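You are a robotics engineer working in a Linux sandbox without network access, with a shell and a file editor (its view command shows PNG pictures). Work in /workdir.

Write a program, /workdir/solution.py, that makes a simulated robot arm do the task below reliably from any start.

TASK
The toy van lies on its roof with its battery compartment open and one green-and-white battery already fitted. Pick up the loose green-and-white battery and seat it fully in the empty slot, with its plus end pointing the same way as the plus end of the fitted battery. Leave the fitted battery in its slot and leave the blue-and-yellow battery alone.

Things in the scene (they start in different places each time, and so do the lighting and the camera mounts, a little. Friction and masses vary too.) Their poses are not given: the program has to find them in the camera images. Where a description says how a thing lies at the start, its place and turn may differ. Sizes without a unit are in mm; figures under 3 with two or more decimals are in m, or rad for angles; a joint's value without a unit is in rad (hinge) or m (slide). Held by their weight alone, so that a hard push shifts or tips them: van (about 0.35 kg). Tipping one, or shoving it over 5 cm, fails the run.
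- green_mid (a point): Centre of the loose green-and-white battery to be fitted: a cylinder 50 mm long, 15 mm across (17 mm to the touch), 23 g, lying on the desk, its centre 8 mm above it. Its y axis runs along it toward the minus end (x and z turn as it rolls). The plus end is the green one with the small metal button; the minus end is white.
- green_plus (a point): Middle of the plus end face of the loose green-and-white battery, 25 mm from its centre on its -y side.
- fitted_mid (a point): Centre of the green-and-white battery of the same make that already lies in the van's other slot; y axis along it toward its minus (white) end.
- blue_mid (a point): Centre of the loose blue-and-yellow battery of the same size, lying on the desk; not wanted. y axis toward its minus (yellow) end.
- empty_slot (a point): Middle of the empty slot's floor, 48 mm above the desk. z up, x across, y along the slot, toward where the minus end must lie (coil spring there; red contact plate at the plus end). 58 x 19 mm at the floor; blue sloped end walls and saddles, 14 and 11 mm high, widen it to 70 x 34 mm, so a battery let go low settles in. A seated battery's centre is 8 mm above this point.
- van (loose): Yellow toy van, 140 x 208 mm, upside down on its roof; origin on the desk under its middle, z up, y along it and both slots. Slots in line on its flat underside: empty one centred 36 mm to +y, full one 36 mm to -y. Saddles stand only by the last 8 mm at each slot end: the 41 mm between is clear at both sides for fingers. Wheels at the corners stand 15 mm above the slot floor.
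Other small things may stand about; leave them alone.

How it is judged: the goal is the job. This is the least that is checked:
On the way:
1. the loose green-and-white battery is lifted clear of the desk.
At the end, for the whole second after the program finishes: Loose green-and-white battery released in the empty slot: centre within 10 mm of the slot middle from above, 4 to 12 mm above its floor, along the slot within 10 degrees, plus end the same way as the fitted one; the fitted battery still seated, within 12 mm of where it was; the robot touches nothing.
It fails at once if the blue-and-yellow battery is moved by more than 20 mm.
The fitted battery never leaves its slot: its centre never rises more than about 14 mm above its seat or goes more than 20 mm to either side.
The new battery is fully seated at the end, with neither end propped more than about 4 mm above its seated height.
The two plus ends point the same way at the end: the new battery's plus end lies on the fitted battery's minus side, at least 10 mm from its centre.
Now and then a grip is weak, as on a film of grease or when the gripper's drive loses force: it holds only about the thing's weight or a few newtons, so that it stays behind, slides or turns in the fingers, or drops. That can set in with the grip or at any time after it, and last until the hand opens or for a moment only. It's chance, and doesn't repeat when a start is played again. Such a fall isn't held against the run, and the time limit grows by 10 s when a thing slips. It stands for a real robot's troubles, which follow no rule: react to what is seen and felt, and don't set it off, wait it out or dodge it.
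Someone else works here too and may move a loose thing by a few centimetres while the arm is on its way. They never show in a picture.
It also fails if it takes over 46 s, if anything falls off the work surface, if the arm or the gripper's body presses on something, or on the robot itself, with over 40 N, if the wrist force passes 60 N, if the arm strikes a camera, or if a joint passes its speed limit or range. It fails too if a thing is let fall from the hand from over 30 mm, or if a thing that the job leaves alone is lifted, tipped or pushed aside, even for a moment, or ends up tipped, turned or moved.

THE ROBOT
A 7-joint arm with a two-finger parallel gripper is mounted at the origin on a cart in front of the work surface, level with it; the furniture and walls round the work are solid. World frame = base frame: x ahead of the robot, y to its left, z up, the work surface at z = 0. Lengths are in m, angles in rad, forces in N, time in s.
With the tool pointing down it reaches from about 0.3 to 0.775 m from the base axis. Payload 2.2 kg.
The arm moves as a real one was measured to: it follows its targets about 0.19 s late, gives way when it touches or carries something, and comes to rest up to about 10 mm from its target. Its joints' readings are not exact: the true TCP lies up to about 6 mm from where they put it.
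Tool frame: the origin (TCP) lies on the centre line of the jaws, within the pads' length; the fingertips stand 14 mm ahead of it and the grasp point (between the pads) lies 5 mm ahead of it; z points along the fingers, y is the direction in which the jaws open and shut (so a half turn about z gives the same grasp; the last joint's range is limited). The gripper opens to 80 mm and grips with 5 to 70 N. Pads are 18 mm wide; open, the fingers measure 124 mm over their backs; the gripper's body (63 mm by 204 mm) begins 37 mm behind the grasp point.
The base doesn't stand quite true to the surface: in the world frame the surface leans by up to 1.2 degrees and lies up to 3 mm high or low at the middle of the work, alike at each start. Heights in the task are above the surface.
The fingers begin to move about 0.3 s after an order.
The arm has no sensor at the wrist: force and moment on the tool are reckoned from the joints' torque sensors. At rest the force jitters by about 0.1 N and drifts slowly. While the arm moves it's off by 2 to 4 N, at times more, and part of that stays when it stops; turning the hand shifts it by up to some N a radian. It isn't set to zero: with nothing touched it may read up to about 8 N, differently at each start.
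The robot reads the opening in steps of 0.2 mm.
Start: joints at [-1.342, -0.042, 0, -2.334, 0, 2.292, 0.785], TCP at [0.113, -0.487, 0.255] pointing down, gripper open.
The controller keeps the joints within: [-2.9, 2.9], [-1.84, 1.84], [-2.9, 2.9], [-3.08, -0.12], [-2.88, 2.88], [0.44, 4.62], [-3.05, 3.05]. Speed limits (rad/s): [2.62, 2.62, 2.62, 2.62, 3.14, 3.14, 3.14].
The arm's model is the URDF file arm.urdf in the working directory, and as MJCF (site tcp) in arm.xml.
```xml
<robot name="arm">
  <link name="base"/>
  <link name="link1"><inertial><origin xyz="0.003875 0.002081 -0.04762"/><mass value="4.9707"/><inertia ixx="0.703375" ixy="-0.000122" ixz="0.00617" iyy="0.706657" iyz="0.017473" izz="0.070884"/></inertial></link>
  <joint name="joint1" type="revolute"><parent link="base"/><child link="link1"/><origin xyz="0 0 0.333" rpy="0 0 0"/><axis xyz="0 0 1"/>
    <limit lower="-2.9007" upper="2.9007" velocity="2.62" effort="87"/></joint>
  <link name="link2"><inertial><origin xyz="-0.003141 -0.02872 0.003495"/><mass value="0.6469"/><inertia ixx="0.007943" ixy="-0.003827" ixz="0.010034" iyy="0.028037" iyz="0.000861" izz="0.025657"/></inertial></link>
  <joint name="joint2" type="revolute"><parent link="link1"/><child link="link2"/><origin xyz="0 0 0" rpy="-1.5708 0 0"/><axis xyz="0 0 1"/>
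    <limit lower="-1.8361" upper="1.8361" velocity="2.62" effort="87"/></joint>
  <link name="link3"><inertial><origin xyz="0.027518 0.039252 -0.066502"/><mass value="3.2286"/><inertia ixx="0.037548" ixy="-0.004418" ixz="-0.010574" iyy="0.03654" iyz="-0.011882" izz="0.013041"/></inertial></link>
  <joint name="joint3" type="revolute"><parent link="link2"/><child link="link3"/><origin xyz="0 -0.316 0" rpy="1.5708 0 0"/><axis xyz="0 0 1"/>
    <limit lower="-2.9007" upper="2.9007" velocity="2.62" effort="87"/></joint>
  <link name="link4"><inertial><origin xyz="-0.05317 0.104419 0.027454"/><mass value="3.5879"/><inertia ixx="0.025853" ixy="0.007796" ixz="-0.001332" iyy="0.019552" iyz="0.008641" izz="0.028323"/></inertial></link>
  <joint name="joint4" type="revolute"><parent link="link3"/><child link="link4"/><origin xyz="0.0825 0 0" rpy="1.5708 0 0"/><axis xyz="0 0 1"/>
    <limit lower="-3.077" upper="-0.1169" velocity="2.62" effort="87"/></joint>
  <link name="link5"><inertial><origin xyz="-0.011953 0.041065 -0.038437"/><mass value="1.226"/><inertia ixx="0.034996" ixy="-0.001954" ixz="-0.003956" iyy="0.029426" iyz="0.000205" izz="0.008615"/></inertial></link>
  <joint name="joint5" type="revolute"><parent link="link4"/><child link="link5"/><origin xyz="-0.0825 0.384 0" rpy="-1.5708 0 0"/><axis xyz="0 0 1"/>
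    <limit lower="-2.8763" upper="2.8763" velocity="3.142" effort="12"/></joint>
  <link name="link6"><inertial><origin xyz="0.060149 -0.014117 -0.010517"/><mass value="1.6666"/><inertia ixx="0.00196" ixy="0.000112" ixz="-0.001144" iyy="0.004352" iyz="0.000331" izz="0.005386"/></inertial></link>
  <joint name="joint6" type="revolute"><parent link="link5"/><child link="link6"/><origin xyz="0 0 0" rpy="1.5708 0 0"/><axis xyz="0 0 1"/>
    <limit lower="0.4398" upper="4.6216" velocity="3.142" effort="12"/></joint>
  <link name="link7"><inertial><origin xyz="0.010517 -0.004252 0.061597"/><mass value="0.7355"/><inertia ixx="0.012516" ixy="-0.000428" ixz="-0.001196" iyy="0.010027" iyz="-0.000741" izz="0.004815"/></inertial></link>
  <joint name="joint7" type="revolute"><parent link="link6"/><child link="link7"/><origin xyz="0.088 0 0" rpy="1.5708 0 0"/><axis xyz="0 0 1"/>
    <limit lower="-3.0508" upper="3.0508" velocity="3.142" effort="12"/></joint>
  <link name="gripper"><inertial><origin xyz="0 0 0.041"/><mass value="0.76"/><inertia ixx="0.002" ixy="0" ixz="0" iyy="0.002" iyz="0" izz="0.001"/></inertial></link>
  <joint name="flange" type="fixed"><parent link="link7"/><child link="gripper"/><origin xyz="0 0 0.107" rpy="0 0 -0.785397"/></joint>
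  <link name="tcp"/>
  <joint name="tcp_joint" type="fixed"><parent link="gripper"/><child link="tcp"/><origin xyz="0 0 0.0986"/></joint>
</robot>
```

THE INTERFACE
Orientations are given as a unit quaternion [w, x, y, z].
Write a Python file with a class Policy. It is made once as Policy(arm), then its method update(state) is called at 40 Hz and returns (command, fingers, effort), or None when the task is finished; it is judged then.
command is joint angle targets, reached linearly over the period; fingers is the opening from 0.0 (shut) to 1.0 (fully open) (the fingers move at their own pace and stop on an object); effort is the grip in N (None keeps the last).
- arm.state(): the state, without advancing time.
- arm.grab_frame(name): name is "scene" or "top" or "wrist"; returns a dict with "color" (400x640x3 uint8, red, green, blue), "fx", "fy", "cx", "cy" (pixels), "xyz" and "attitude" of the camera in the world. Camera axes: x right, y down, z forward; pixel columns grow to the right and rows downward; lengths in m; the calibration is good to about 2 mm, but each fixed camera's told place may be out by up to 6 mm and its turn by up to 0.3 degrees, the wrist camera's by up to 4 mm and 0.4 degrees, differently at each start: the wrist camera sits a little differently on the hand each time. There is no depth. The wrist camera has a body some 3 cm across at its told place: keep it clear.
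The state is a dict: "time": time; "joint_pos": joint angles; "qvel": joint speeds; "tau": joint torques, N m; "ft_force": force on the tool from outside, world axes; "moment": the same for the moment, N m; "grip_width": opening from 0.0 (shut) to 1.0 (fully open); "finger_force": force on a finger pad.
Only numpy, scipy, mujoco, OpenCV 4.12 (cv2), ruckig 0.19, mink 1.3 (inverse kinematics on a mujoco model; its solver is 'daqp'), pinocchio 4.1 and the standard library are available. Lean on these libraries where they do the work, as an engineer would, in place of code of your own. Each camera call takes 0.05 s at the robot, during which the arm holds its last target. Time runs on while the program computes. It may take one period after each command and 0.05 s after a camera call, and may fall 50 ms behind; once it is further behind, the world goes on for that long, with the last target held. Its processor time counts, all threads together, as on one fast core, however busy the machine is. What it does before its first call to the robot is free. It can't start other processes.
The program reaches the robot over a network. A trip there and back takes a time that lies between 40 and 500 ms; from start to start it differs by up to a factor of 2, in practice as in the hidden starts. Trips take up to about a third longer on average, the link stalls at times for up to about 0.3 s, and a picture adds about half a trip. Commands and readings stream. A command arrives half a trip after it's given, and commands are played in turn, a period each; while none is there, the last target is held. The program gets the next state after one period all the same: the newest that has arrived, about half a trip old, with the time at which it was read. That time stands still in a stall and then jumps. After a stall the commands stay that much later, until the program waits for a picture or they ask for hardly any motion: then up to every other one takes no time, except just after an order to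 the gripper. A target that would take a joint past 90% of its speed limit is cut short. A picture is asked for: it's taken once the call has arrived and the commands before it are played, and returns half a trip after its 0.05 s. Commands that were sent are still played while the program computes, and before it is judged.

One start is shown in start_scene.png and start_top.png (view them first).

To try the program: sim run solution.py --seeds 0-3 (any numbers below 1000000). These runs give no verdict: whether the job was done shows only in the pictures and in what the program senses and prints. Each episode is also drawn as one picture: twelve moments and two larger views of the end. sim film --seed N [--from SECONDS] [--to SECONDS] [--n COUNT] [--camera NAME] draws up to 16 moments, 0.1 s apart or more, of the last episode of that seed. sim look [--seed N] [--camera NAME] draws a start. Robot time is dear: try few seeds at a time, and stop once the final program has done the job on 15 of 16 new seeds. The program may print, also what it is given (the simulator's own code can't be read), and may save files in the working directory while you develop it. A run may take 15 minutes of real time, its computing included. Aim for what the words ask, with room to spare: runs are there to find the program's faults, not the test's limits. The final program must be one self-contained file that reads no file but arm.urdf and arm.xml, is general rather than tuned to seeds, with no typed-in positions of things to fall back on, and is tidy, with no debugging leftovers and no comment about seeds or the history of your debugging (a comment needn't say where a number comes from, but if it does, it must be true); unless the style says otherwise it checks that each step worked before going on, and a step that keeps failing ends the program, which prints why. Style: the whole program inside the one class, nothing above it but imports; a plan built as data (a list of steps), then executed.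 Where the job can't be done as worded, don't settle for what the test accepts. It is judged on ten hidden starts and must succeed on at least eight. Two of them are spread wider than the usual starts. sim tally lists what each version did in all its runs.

```bash
cd /workdir; ls -la; cat arm.xml; sim --help; nproc
```

View /workdir/start_scene.png

View /workdir/start_top.png

```text
total 808
drwxr-xr-x  3 agent agent   4096 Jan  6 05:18 .
drwxr-xr-x 23 root  root    4096 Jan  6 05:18 ..
-rw-r--r--  1 agent agent   3568 Jan  1  1970 arm.urdf
-rw-r--r--  1 agent agent   2538 Jan  1  1970 arm.xml
drwxr-xr-x  2 agent agent   4096 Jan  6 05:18 pics
-rw-r--r--  1 agent agent 385469 Jan  1  1970 start_scene.png
-rw-r--r--  1 agent agent 416342 Jan  1  1970 start_top.png
<mujoco model="arm">
  <compiler angle="radian" eulerseq="XYZ"/>
  <worldbody>
    <body name="link1" pos="0 0 0.333" euler="0 0 0">
      <joint name="joint1" axis="0 0 1" range="-2.9007 2.9007" armature="0.175"/>
      <inertial pos="0.003875 0.002081 -0.04762" mass="4.9707" fullinertia="0.703375 0.706657 0.070884 -0.000122 0.00617 0.017473"/>
      <body name="link2" pos="0 0 0" euler="-1.5708 0 0">
        <joint name="joint2" axis="0 0 1" range="-1.8361 1.8361" armature="0.14"/>
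        <inertial pos="-0.003141 -0.02872 0.003495" mass="0.6469" fullinertia="0.007943 0.028037 0.025657 -0.003827 0.010034 0.000861"/>
        <body name="link3" pos="0 -0.316 0" euler="1.5708 0 0">
          <joint name="joint3" axis="0 0 1" range="-2.9007 2.9007" armature="0.111"/>
          <inertial pos="0.027518 0.039252 -0.066502" mass="3.2286" fullinertia="0.037548 0.03654 0.013041 -0.004418 -0.010574 -0.011882"/>
          <body name="link4" pos="0.0825 0 0" euler="1.5708 0 0">
            <joint name="joint4" axis="0 0 1" range="-3.077 -0.1169" armature="0.136"/>
            <inertial pos="-0.05317 0.104419 0.027454" mass="3.5879" fullinertia="0.025853 0.019552 0.028323 0.007796 -0.001332 0.008641"/>
            <body name="link5" pos="-0.0825 0.384 0" euler="-1.5708 0 0">
              <joint name="joint5" axis="0 0 1" range="-2.8763 2.8763" armature="0.0451"/>
              <inertial pos="-0.011953 0.041065 -0.038437" mass="1.226" fullinertia="0.034996 0.029426 0.008615 -0.001954 -0.003956 0.000205"/>
              <body name="link6" pos="0 0 0" euler="1.5708 0 0">
                <joint name="joint6" axis="0 0 1" range="0.4398 4.6216" armature="0.0313"/>
                <inertial pos="0.060149 -0.014117 -0.010517" mass="1.6666" fullinertia="0.00196 0.004352 0.005386 0.000112 -0.001144 0.000331"/>
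                <body name="link7" pos="0.088 0 0" euler="1.5708 0 0">
                  <joint name="joint7" axis="0 0 1" range="-3.0508 3.0508" armature="0.0281"/>
                  <inertial pos="0.010517 -0.004252 0.061597" mass="0.7355" fullinertia="0.012516 0.010027 0.004815 -0.000428 -0.001196 -0.000741"/>
                  <body name="gripper" pos="0 0 0.107" euler="0 0 -0.785397">
                    <inertial pos="0 0 0.041" mass="0.76" diaginertia="0.002 0.002 0.001"/>
                    <site name="tcp" pos="0 0 0.0986"/>
                  </body>
                </body>
              </body>
            </body>
          </body>
        </body>
      </body>
    </body>
  </worldbody>
</mujoco>usage: sim [-h] {run,look,film,tally} ...

positional arguments:
  {run,look,film,tally}

options:
  -h, --help            show this help message and exit
4
```

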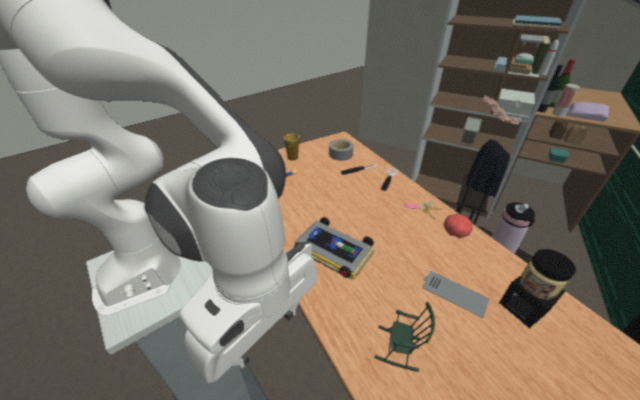

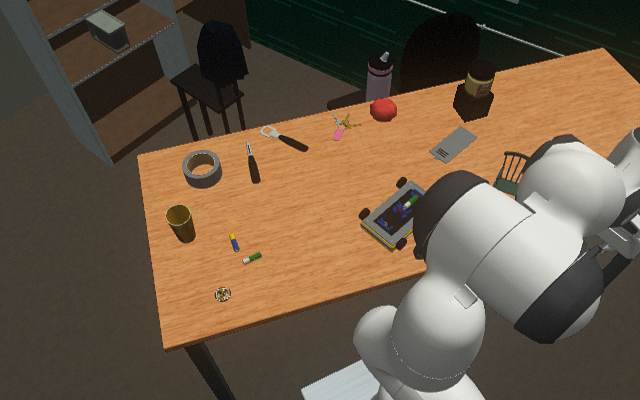

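```bash
cd /workdir; for c in run look film tally; do sim $c --help; done; ls pics; for s in 1 2 3 4 5 6; do sim look --seed $s --camera top; done; sim look --seed 1 --camera wrist; ls pics; python3 -V
```

```text
usage: sim run [-h] [--seeds SEEDS] [--film] program

positional arguments:
  program

options:
  -h, --help     show this help message and exit
  --seeds SEEDS
  --film
usage: sim look [-h] [--seed SEED] [--camera CAMERA]

options:
  -h, --help       show this help message and exit
  --seed SEED
  --camera CAMERA
usage: sim film [-h] [--seed SEED] [--from START] [--to STOP] [--n N]
                [--camera CAMERA]

options:
  -h, --help       show this help message and exit
  --seed SEED
  --from START
  --to STOP
  --n N
  --camera CAMERA
usage: sim tally [-h] [program]

positional arguments:
  program

options:
  -h, --help  show this help message and exit
picture: /workdir/pics/look_1.png
picture: /workdir/pics/look_2.png
picture: /workdir/pics/look_3.png
picture: /workdir/pics/look_4.png
picture: /workdir/pics/look_5.png
picture: /workdir/pics/look_6.png
picture: /workdir/pics/look_7.png
look_1.png
look_2.png
look_3.png
look_4.png
look_5.png
look_6.png
look_7.png
Python 3.13.15
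```

```bash
cd /workdir; python3 -c "
import cv2,numpy as np
im=[cv2.imread(f'pics/look_{i}.png') for i in range(1,8)]
print([i.shape for i in im])
cv2.imwrite('m.png',np.vstack([np.hstack(im[0:2]),np.hstack(im[2:4]),np.hstack(im[4:6])]))"
```

View /workdir/m.png

View /workdir/pics/look_7.png

```text
[(400, 640, 3), (400, 640, 3), (400, 640, 3), (400, 640, 3), (400, 640, 3), (400, 640, 3), (400, 640, 3)]
```

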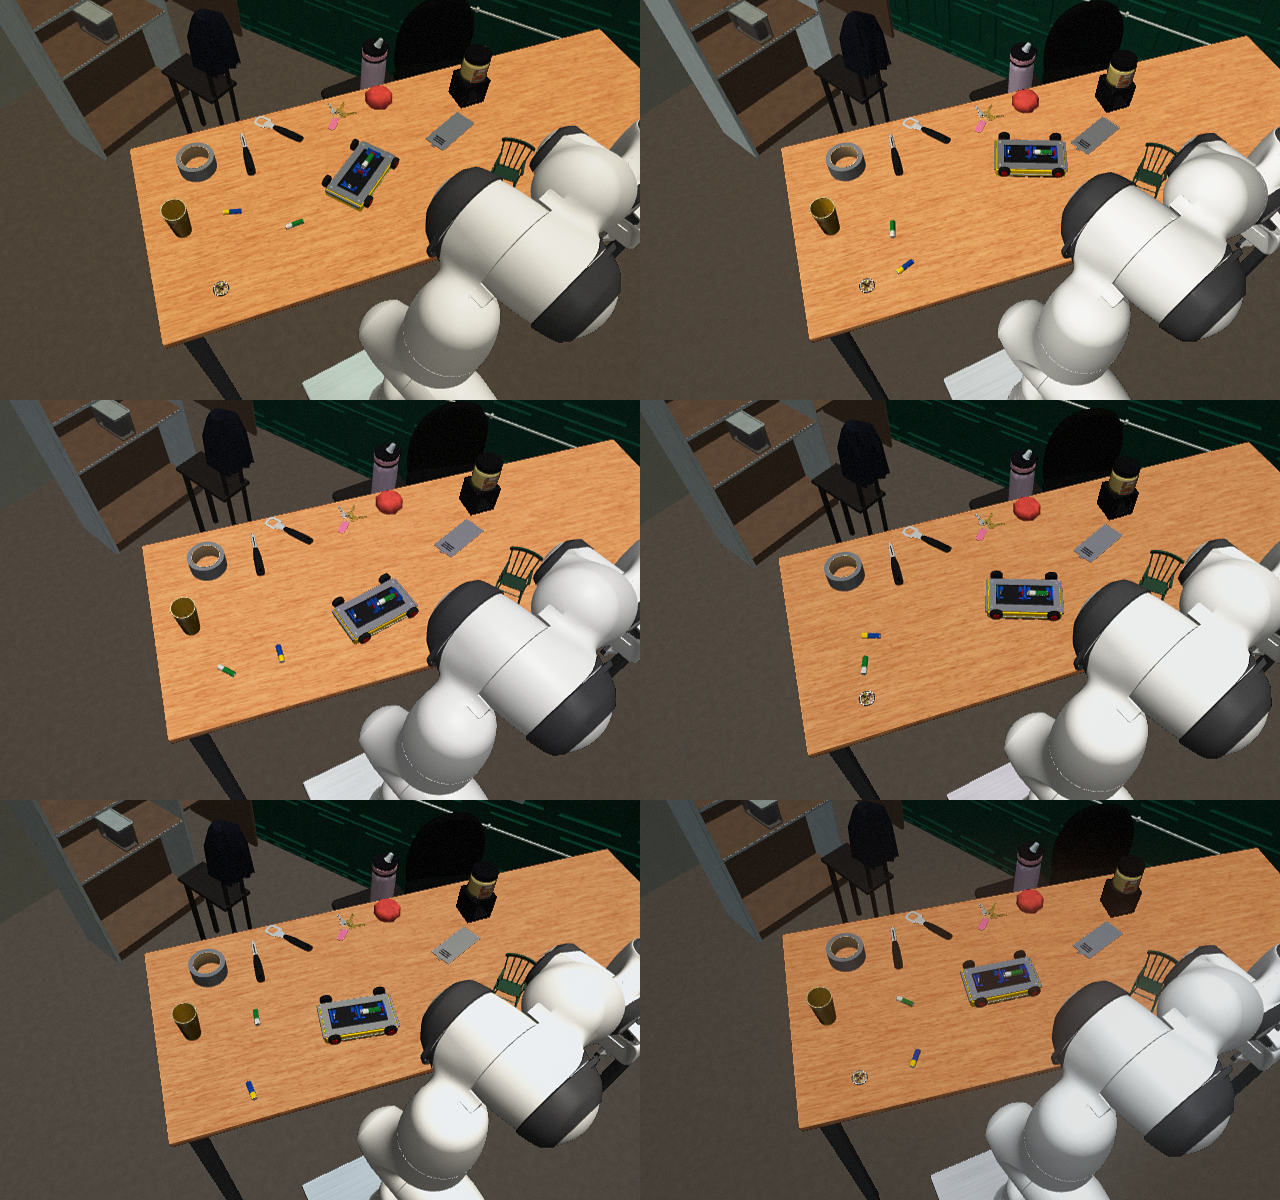

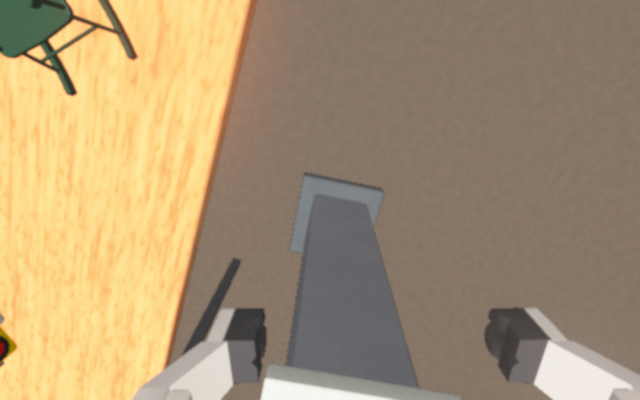

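```bash
cd /workdir; mkdir -p dev; cat > probe0.py <<'E'
import numpy as np, pickle, mujoco
class Policy:
    def __init__(s, arm):
        s.arm=arm
        st=arm.state(); print(st)
        out={'st':st}
        for n in ('top','scene','wrist'):
            f=arm.grab_frame(n); out[n]=f
            print(n,{k:v for k,v in f.items() if k!='color'}, arm.state()['time'])
        pickle.dump(out,open('dev/p0.pkl','wb'))
        s.q=np.array(st['joint_pos']); s.n=0
    def update(s,st):
        s.n+=1; print(st['time'],end=' ')
        if s.n>20: return None
        return s.q,1.0,None
E
sim run probe0.py --seeds 1; python3 -c "
import pickle,mujoco,numpy as np
from scipy.spatial.transform import Rotation as R
np.set_printoptions(precision=4,suppress=True)
o=pickle.load(open('dev/p0.pkl','rb'))
m=mujoco.MjModel.from_xml_path('arm.xml');d=mujoco.MjData(m);d.qpos[:]=o['st']['joint_pos'];mujoco.mj_kinematics(m,d)
p=d.site_xpos[0];M=d.site_xmat[0].reshape(3,3);print(p,M)
f=o['wrist'];C=R.from_quat(f['attitude'],scalar_first=True).as_matrix()
print(M.T@(f['xyz']-p),M.T@C)
"
```

```text
seed 1: ran (2.57 s)
  peaks (forces smoothed over 0.04 s; joint_speed as a share of its limit): {'wrist_N': 0.08, 'joint_speed': 0.0}
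  printed:
    {'time': 0.0, 'joint_pos': array([-1.34209754e+00, -4.29156226e-02,  1.20428954e-03, -2.33358510e+00,
            3.70191163e-06,  2.29240636e+00,  7.85394382e-01]), 'qvel': array([-7.03056504e-04,  6.42782763e-05,  8.76550996e-04,  5.43147482e-04,
            6.43426966e-04,  1.27665938e-03,  2.32880335e-04]), 'tau': array([  0.84449079, -27.06747905,   0.87993223,  19.94933208,
             0.55617468,   1.91402447,   0.11504086]), 'ft_force': array([-0.08061838, -4.00570771, -1.23133505]), 'moment': array([-0.00149309, -0.01339819,  0.02343785]), 'finger_force': 0.0, 'grip_width': 0.9991552795031056}
    top {'fx': 509.1522721319, 'fy': 509.1522721319, 'cx': 325.45113465390364, 'cy': 201.29756892640654, 'xyz': array([-0.12433087,  0.24774403,  1.15234016]), 'attitude': array([ 0.14743389, -0.49837934,  0.81876789, -0.24392711])} 0.1667
    scene {'fx': 312.6537082770428, 'fy': 312.6537082770428, 'cx': 315.9307839072619, 'cy': 195.4399406534143, 'xyz': array([ 0.07577516, -0.69594539,  0.70041247]), 'attitude': array([-0.40912073,  0.85345939, -0.29420104,  0.13293999])} 0.3583
    wrist {'fx': 317.1003418164762, 'fy': 317.1003418164762, 'cx': 322.08353155727133, 'cy': 204.73033328595233, 'xyz': array([ 0.15329015, -0.55946029,  0.33247937]), 'attitude': array([-0.02074795, -0.11262477,  0.97618897,  0.1842289 ])} 0.6333
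    0.6333 0.6667 0.6917 0.7 0.7167 0.7417 0.7917 0.8167 0.8417 0.85 0.875 0.9167 0.9333 0.9583 0.9917 1.0167 1.0333 1.05 1.075 1.1083 1.125 
seed 1 drawn, picture: /workdir/pics/film_1_1.png
1 run
[ 0.114  -0.4872  0.2557] [[ 0.2279 -0.9737  0.0004]
 [-0.9737 -0.2279 -0.0017]
 [ 0.0017  0.     -1.    ]]
[ 0.0795 -0.0218 -0.0767] [[-0.0004 -0.9306 -0.366 ]
 [ 1.      0.     -0.0011]
 [ 0.001  -0.366   0.9306]]
```

```bash
cd /workdir; cat > base.py <<'E'
import numpy as np, pickle, mujoco, mink, cv2, ruckig, time
from scipy.spatial.transform import Rotation as Rot
class Policy:
    def __init__(s, arm):
        s.arm=arm
        s.m=mujoco.MjModel.from_xml_path('arm.xml'); s.d=mujoco.MjData(s.m)
        s.cfg=mink.Configuration(s.m)
        s.task=mink.FrameTask('tcp','site',1.0,0.5,lm_damping=1e-6)
        s.post=mink.PostureTask(s.m,cost=[0,0,0.03,0,0,0,0]); s.post.set_target(np.zeros(7))
        s.st=arm.state(); s.q=np.array(s.st['joint_pos']); s.cfg.update(s.q)
        p,M=s.fk(s.q); s.x=np.r_[p,np.arctan2(M[1,0],M[0,0])]
        s.f=1.0; s.e=20; s.log=[]; s.frames=[]; s.g=s.run()
    def fk(s,q):
        s.d.qpos[:]=q; mujoco.mj_kinematics(s.m,s.d); return s.d.site_xpos[0].copy(), s.d.site_xmat[0].reshape(3,3).copy()
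    def ik(s,x):
        M=Rot.from_euler('xz',[np.pi,x[3]]).as_matrix()
        s.task.set_target(mink.SE3.from_rotation_and_translation(mink.SO3.from_matrix(M),x[:3]))
        for _ in range(2): s.cfg.integrate_inplace(mink.solve_ik(s.cfg,[s.task,s.post],1.0,'daqp',1e-8),1.0)
        return s.cfg.q
    def move(s,x,v=0.4):
        i=ruckig.InputParameter(4); i.current_position=list(s.x); i.target_position=list(x)
        i.max_velocity=[v,v,v,2]; i.max_acceleration=[1.2,1.2,1.2,6]; i.max_jerk=[8,8,8,40]; i.synchronization=ruckig.Synchronization.Phase
        t=ruckig.Trajectory(4); ruckig.Ruckig(4).calculate(i,t)
        for k in range(1,int(t.duration*40)+2):
            s.x=np.array(t.at_time(min(k/40,t.duration))[0]); s.q=s.ik(s.x); yield
    def wait(s,t):
        for _ in range(int(t*40)): yield
    def snap(s,n='wrist'):
        f=s.arm.grab_frame(n); f['name']=n; f['st']=s.arm.state(); f['x']=s.x.copy(); s.frames.append(f)
        print(n,round(f['st']['time'],2),np.round(s.x,4),np.round(1000*(s.fk(f['st']['joint_pos'])[0]-s.x[:3]),1),np.round(f['st']['ft_force'],1)); return f
    def ground(s,f,u,v,z):
        r=Rot.from_quat(f['attitude'],scalar_first=True).apply([(u-f['cx'])/f['fx'],(v-f['cy'])/f['fy'],1]); return f['xyz']+r*(z-f['xyz'][2])/r[2]
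    def update(s,st):
        s.st=st
        try: next(s.g)
        except StopIteration:
            pickle.dump((s.log,s.frames),open(f'dev/{s.name}.pkl','wb')); return None
        s.log.append((st,s.x.copy(),s.q.copy(),s.f))
        return s.q,s.f,s.e
E
cat base.py > probe1.py; cat >> probe1.py <<'E'
    name='p1'
    def run(s):
        f=s.snap('top'); s.snap('scene'); s.snap()
        van=s.ground(f,360,173,0.05); b=s.ground(f,294,224,0.008)
        a=s.ground(f,345,197,0.05)-s.ground(f,376,150,0.05); ya=np.arctan2(a[1],a[0])
        a=s.ground(f,286,227,0.008)-s.ground(f,303,221,0.008); yb=np.arctan2(a[1],a[0])
        if ya<-1: ya+=2*np.pi
        print(van,ya,b,yb)
        sl=van[:2]+0.036*np.array([np.cos(ya),np.sin(ya)])
        for z in (0.27,0.2,0.15,0.12,0.095):
            yield from s.move(np.r_[sl,z,ya]); yield from s.wait(1.0); s.snap()
        yield from s.move(np.r_[sl,0.2,ya])
        for z in (0.2,0.12,0.07,0.045):
            yield from s.move(np.r_[b[:2],z,yb]); yield from s.wait(1.0); s.snap()
        for fi in (0.5,0.2,0.0):
            s.f=fi; yield from s.wait(1.2); s.snap()
        s.snap('top')
E
sim run probe1.py --seeds 1; python3 -c "
import pickle,cv2,numpy as np
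l,F=pickle.load(open('dev/p1.pkl','rb'))
im=[f['color'][...,::-1] for f in F[3:15]]
cv2.imwrite('m.png',np.vstack([np.hstack(im[0:2]),np.hstack(im[2:4]),np.hstack(im[4:6])]))
cv2.imwrite('m2.png',np.vstack([np.hstack(im[6:8]),np.hstack(im[8:10]),np.hstack(im[10:12])]))"
```

View /workdir/m.png

View /workdir/m2.png

```text
seed 1: ran (25.67 s, 0.05 s of it while the program computed)
  peaks (forces smoothed over 0.04 s; joint_speed as a share of its limit): {'wrist_N': 2.28, 'joint_speed': 0.62}
  printed:
    top 0.17 [ 0.114  -0.4872  0.2557 -1.3409] [-0.  0. -0.] [-0.2 -3.9 -1.2]
    scene 0.36 [ 0.114  -0.4872  0.2557 -1.3409] [-0. -0.  0.] [ 0.  -3.9 -1.2]
    wrist 0.63 [ 0.114  -0.4872  0.2557 -1.3409] [-0. -0.  0.] [-0.2 -3.9 -1.3]
    [ 0.5514182  -0.20859936  0.05      ] 2.1457767245926216 [0.51260443 0.0081277  0.008     ] 1.4874626176003314
    wrist 4.13 [ 0.5318 -0.1784  0.27    2.1458] [0.3 2.1 0.6] [-4.4  2.9 -1.9]
    wrist 6.05 [ 0.5318 -0.1784  0.2     2.1458] [-0.   2.4 -0.7] [-3.8  2.9  1. ]
    wrist 7.88 [ 0.5318 -0.1784  0.15    2.1458] [-0.7  2.8  0.5] [-3.6  0.3 -0.1]
    wrist 9.62 [ 0.5318 -0.1784  0.12    2.1458] [-0.5  2.8  2.1] [-4.4  1.8 -0.3]
    wrist 11.31 [ 0.5318 -0.1784  0.095   2.1458] [-1.2  3.2  2.5] [-2.7  2.1 -0.3]
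    wrist 14.29 [0.5126 0.0081 0.2    1.4875] [5.  0.8 0.1] [-2.   3.8 -1.9]
    wrist 16.22 [0.5126 0.0081 0.12   1.4875] [-1.3  0.8  0.8] [-3.7  1.6 -2.2]
    wrist 18.04 [0.5126 0.0081 0.07   1.4875] [-1.8  0.9  2.9] [-2.4  2.8 -1.4]
    wrist 19.76 [0.5126 0.0081 0.045  1.4875] [-2.3  0.9  4.3] [-2.6  0.7 -0.8]
    wrist 21.19 [0.5126 0.0081 0.045  1.4875] [-2.3  0.9  4.3] [-2.5  0.4 -0.7]
    wrist 22.62 [0.5126 0.0081 0.045  1.4875] [-2.3  0.9  4.3] [-2.7  0.3 -0.7]
    wrist 24.04 [0.5126 0.0081 0.045  1.4875] [-2.3  0.9  4.3] [-2.5  0.6 -0.6]
    top 24.27 [0.5126 0.0081 0.045  1.4875] [-2.3  0.9  4.3] [-2.6  0.5 -0.5]
seed 1 drawn, picture: /workdir/pics/film_2_1.png
1 run
```

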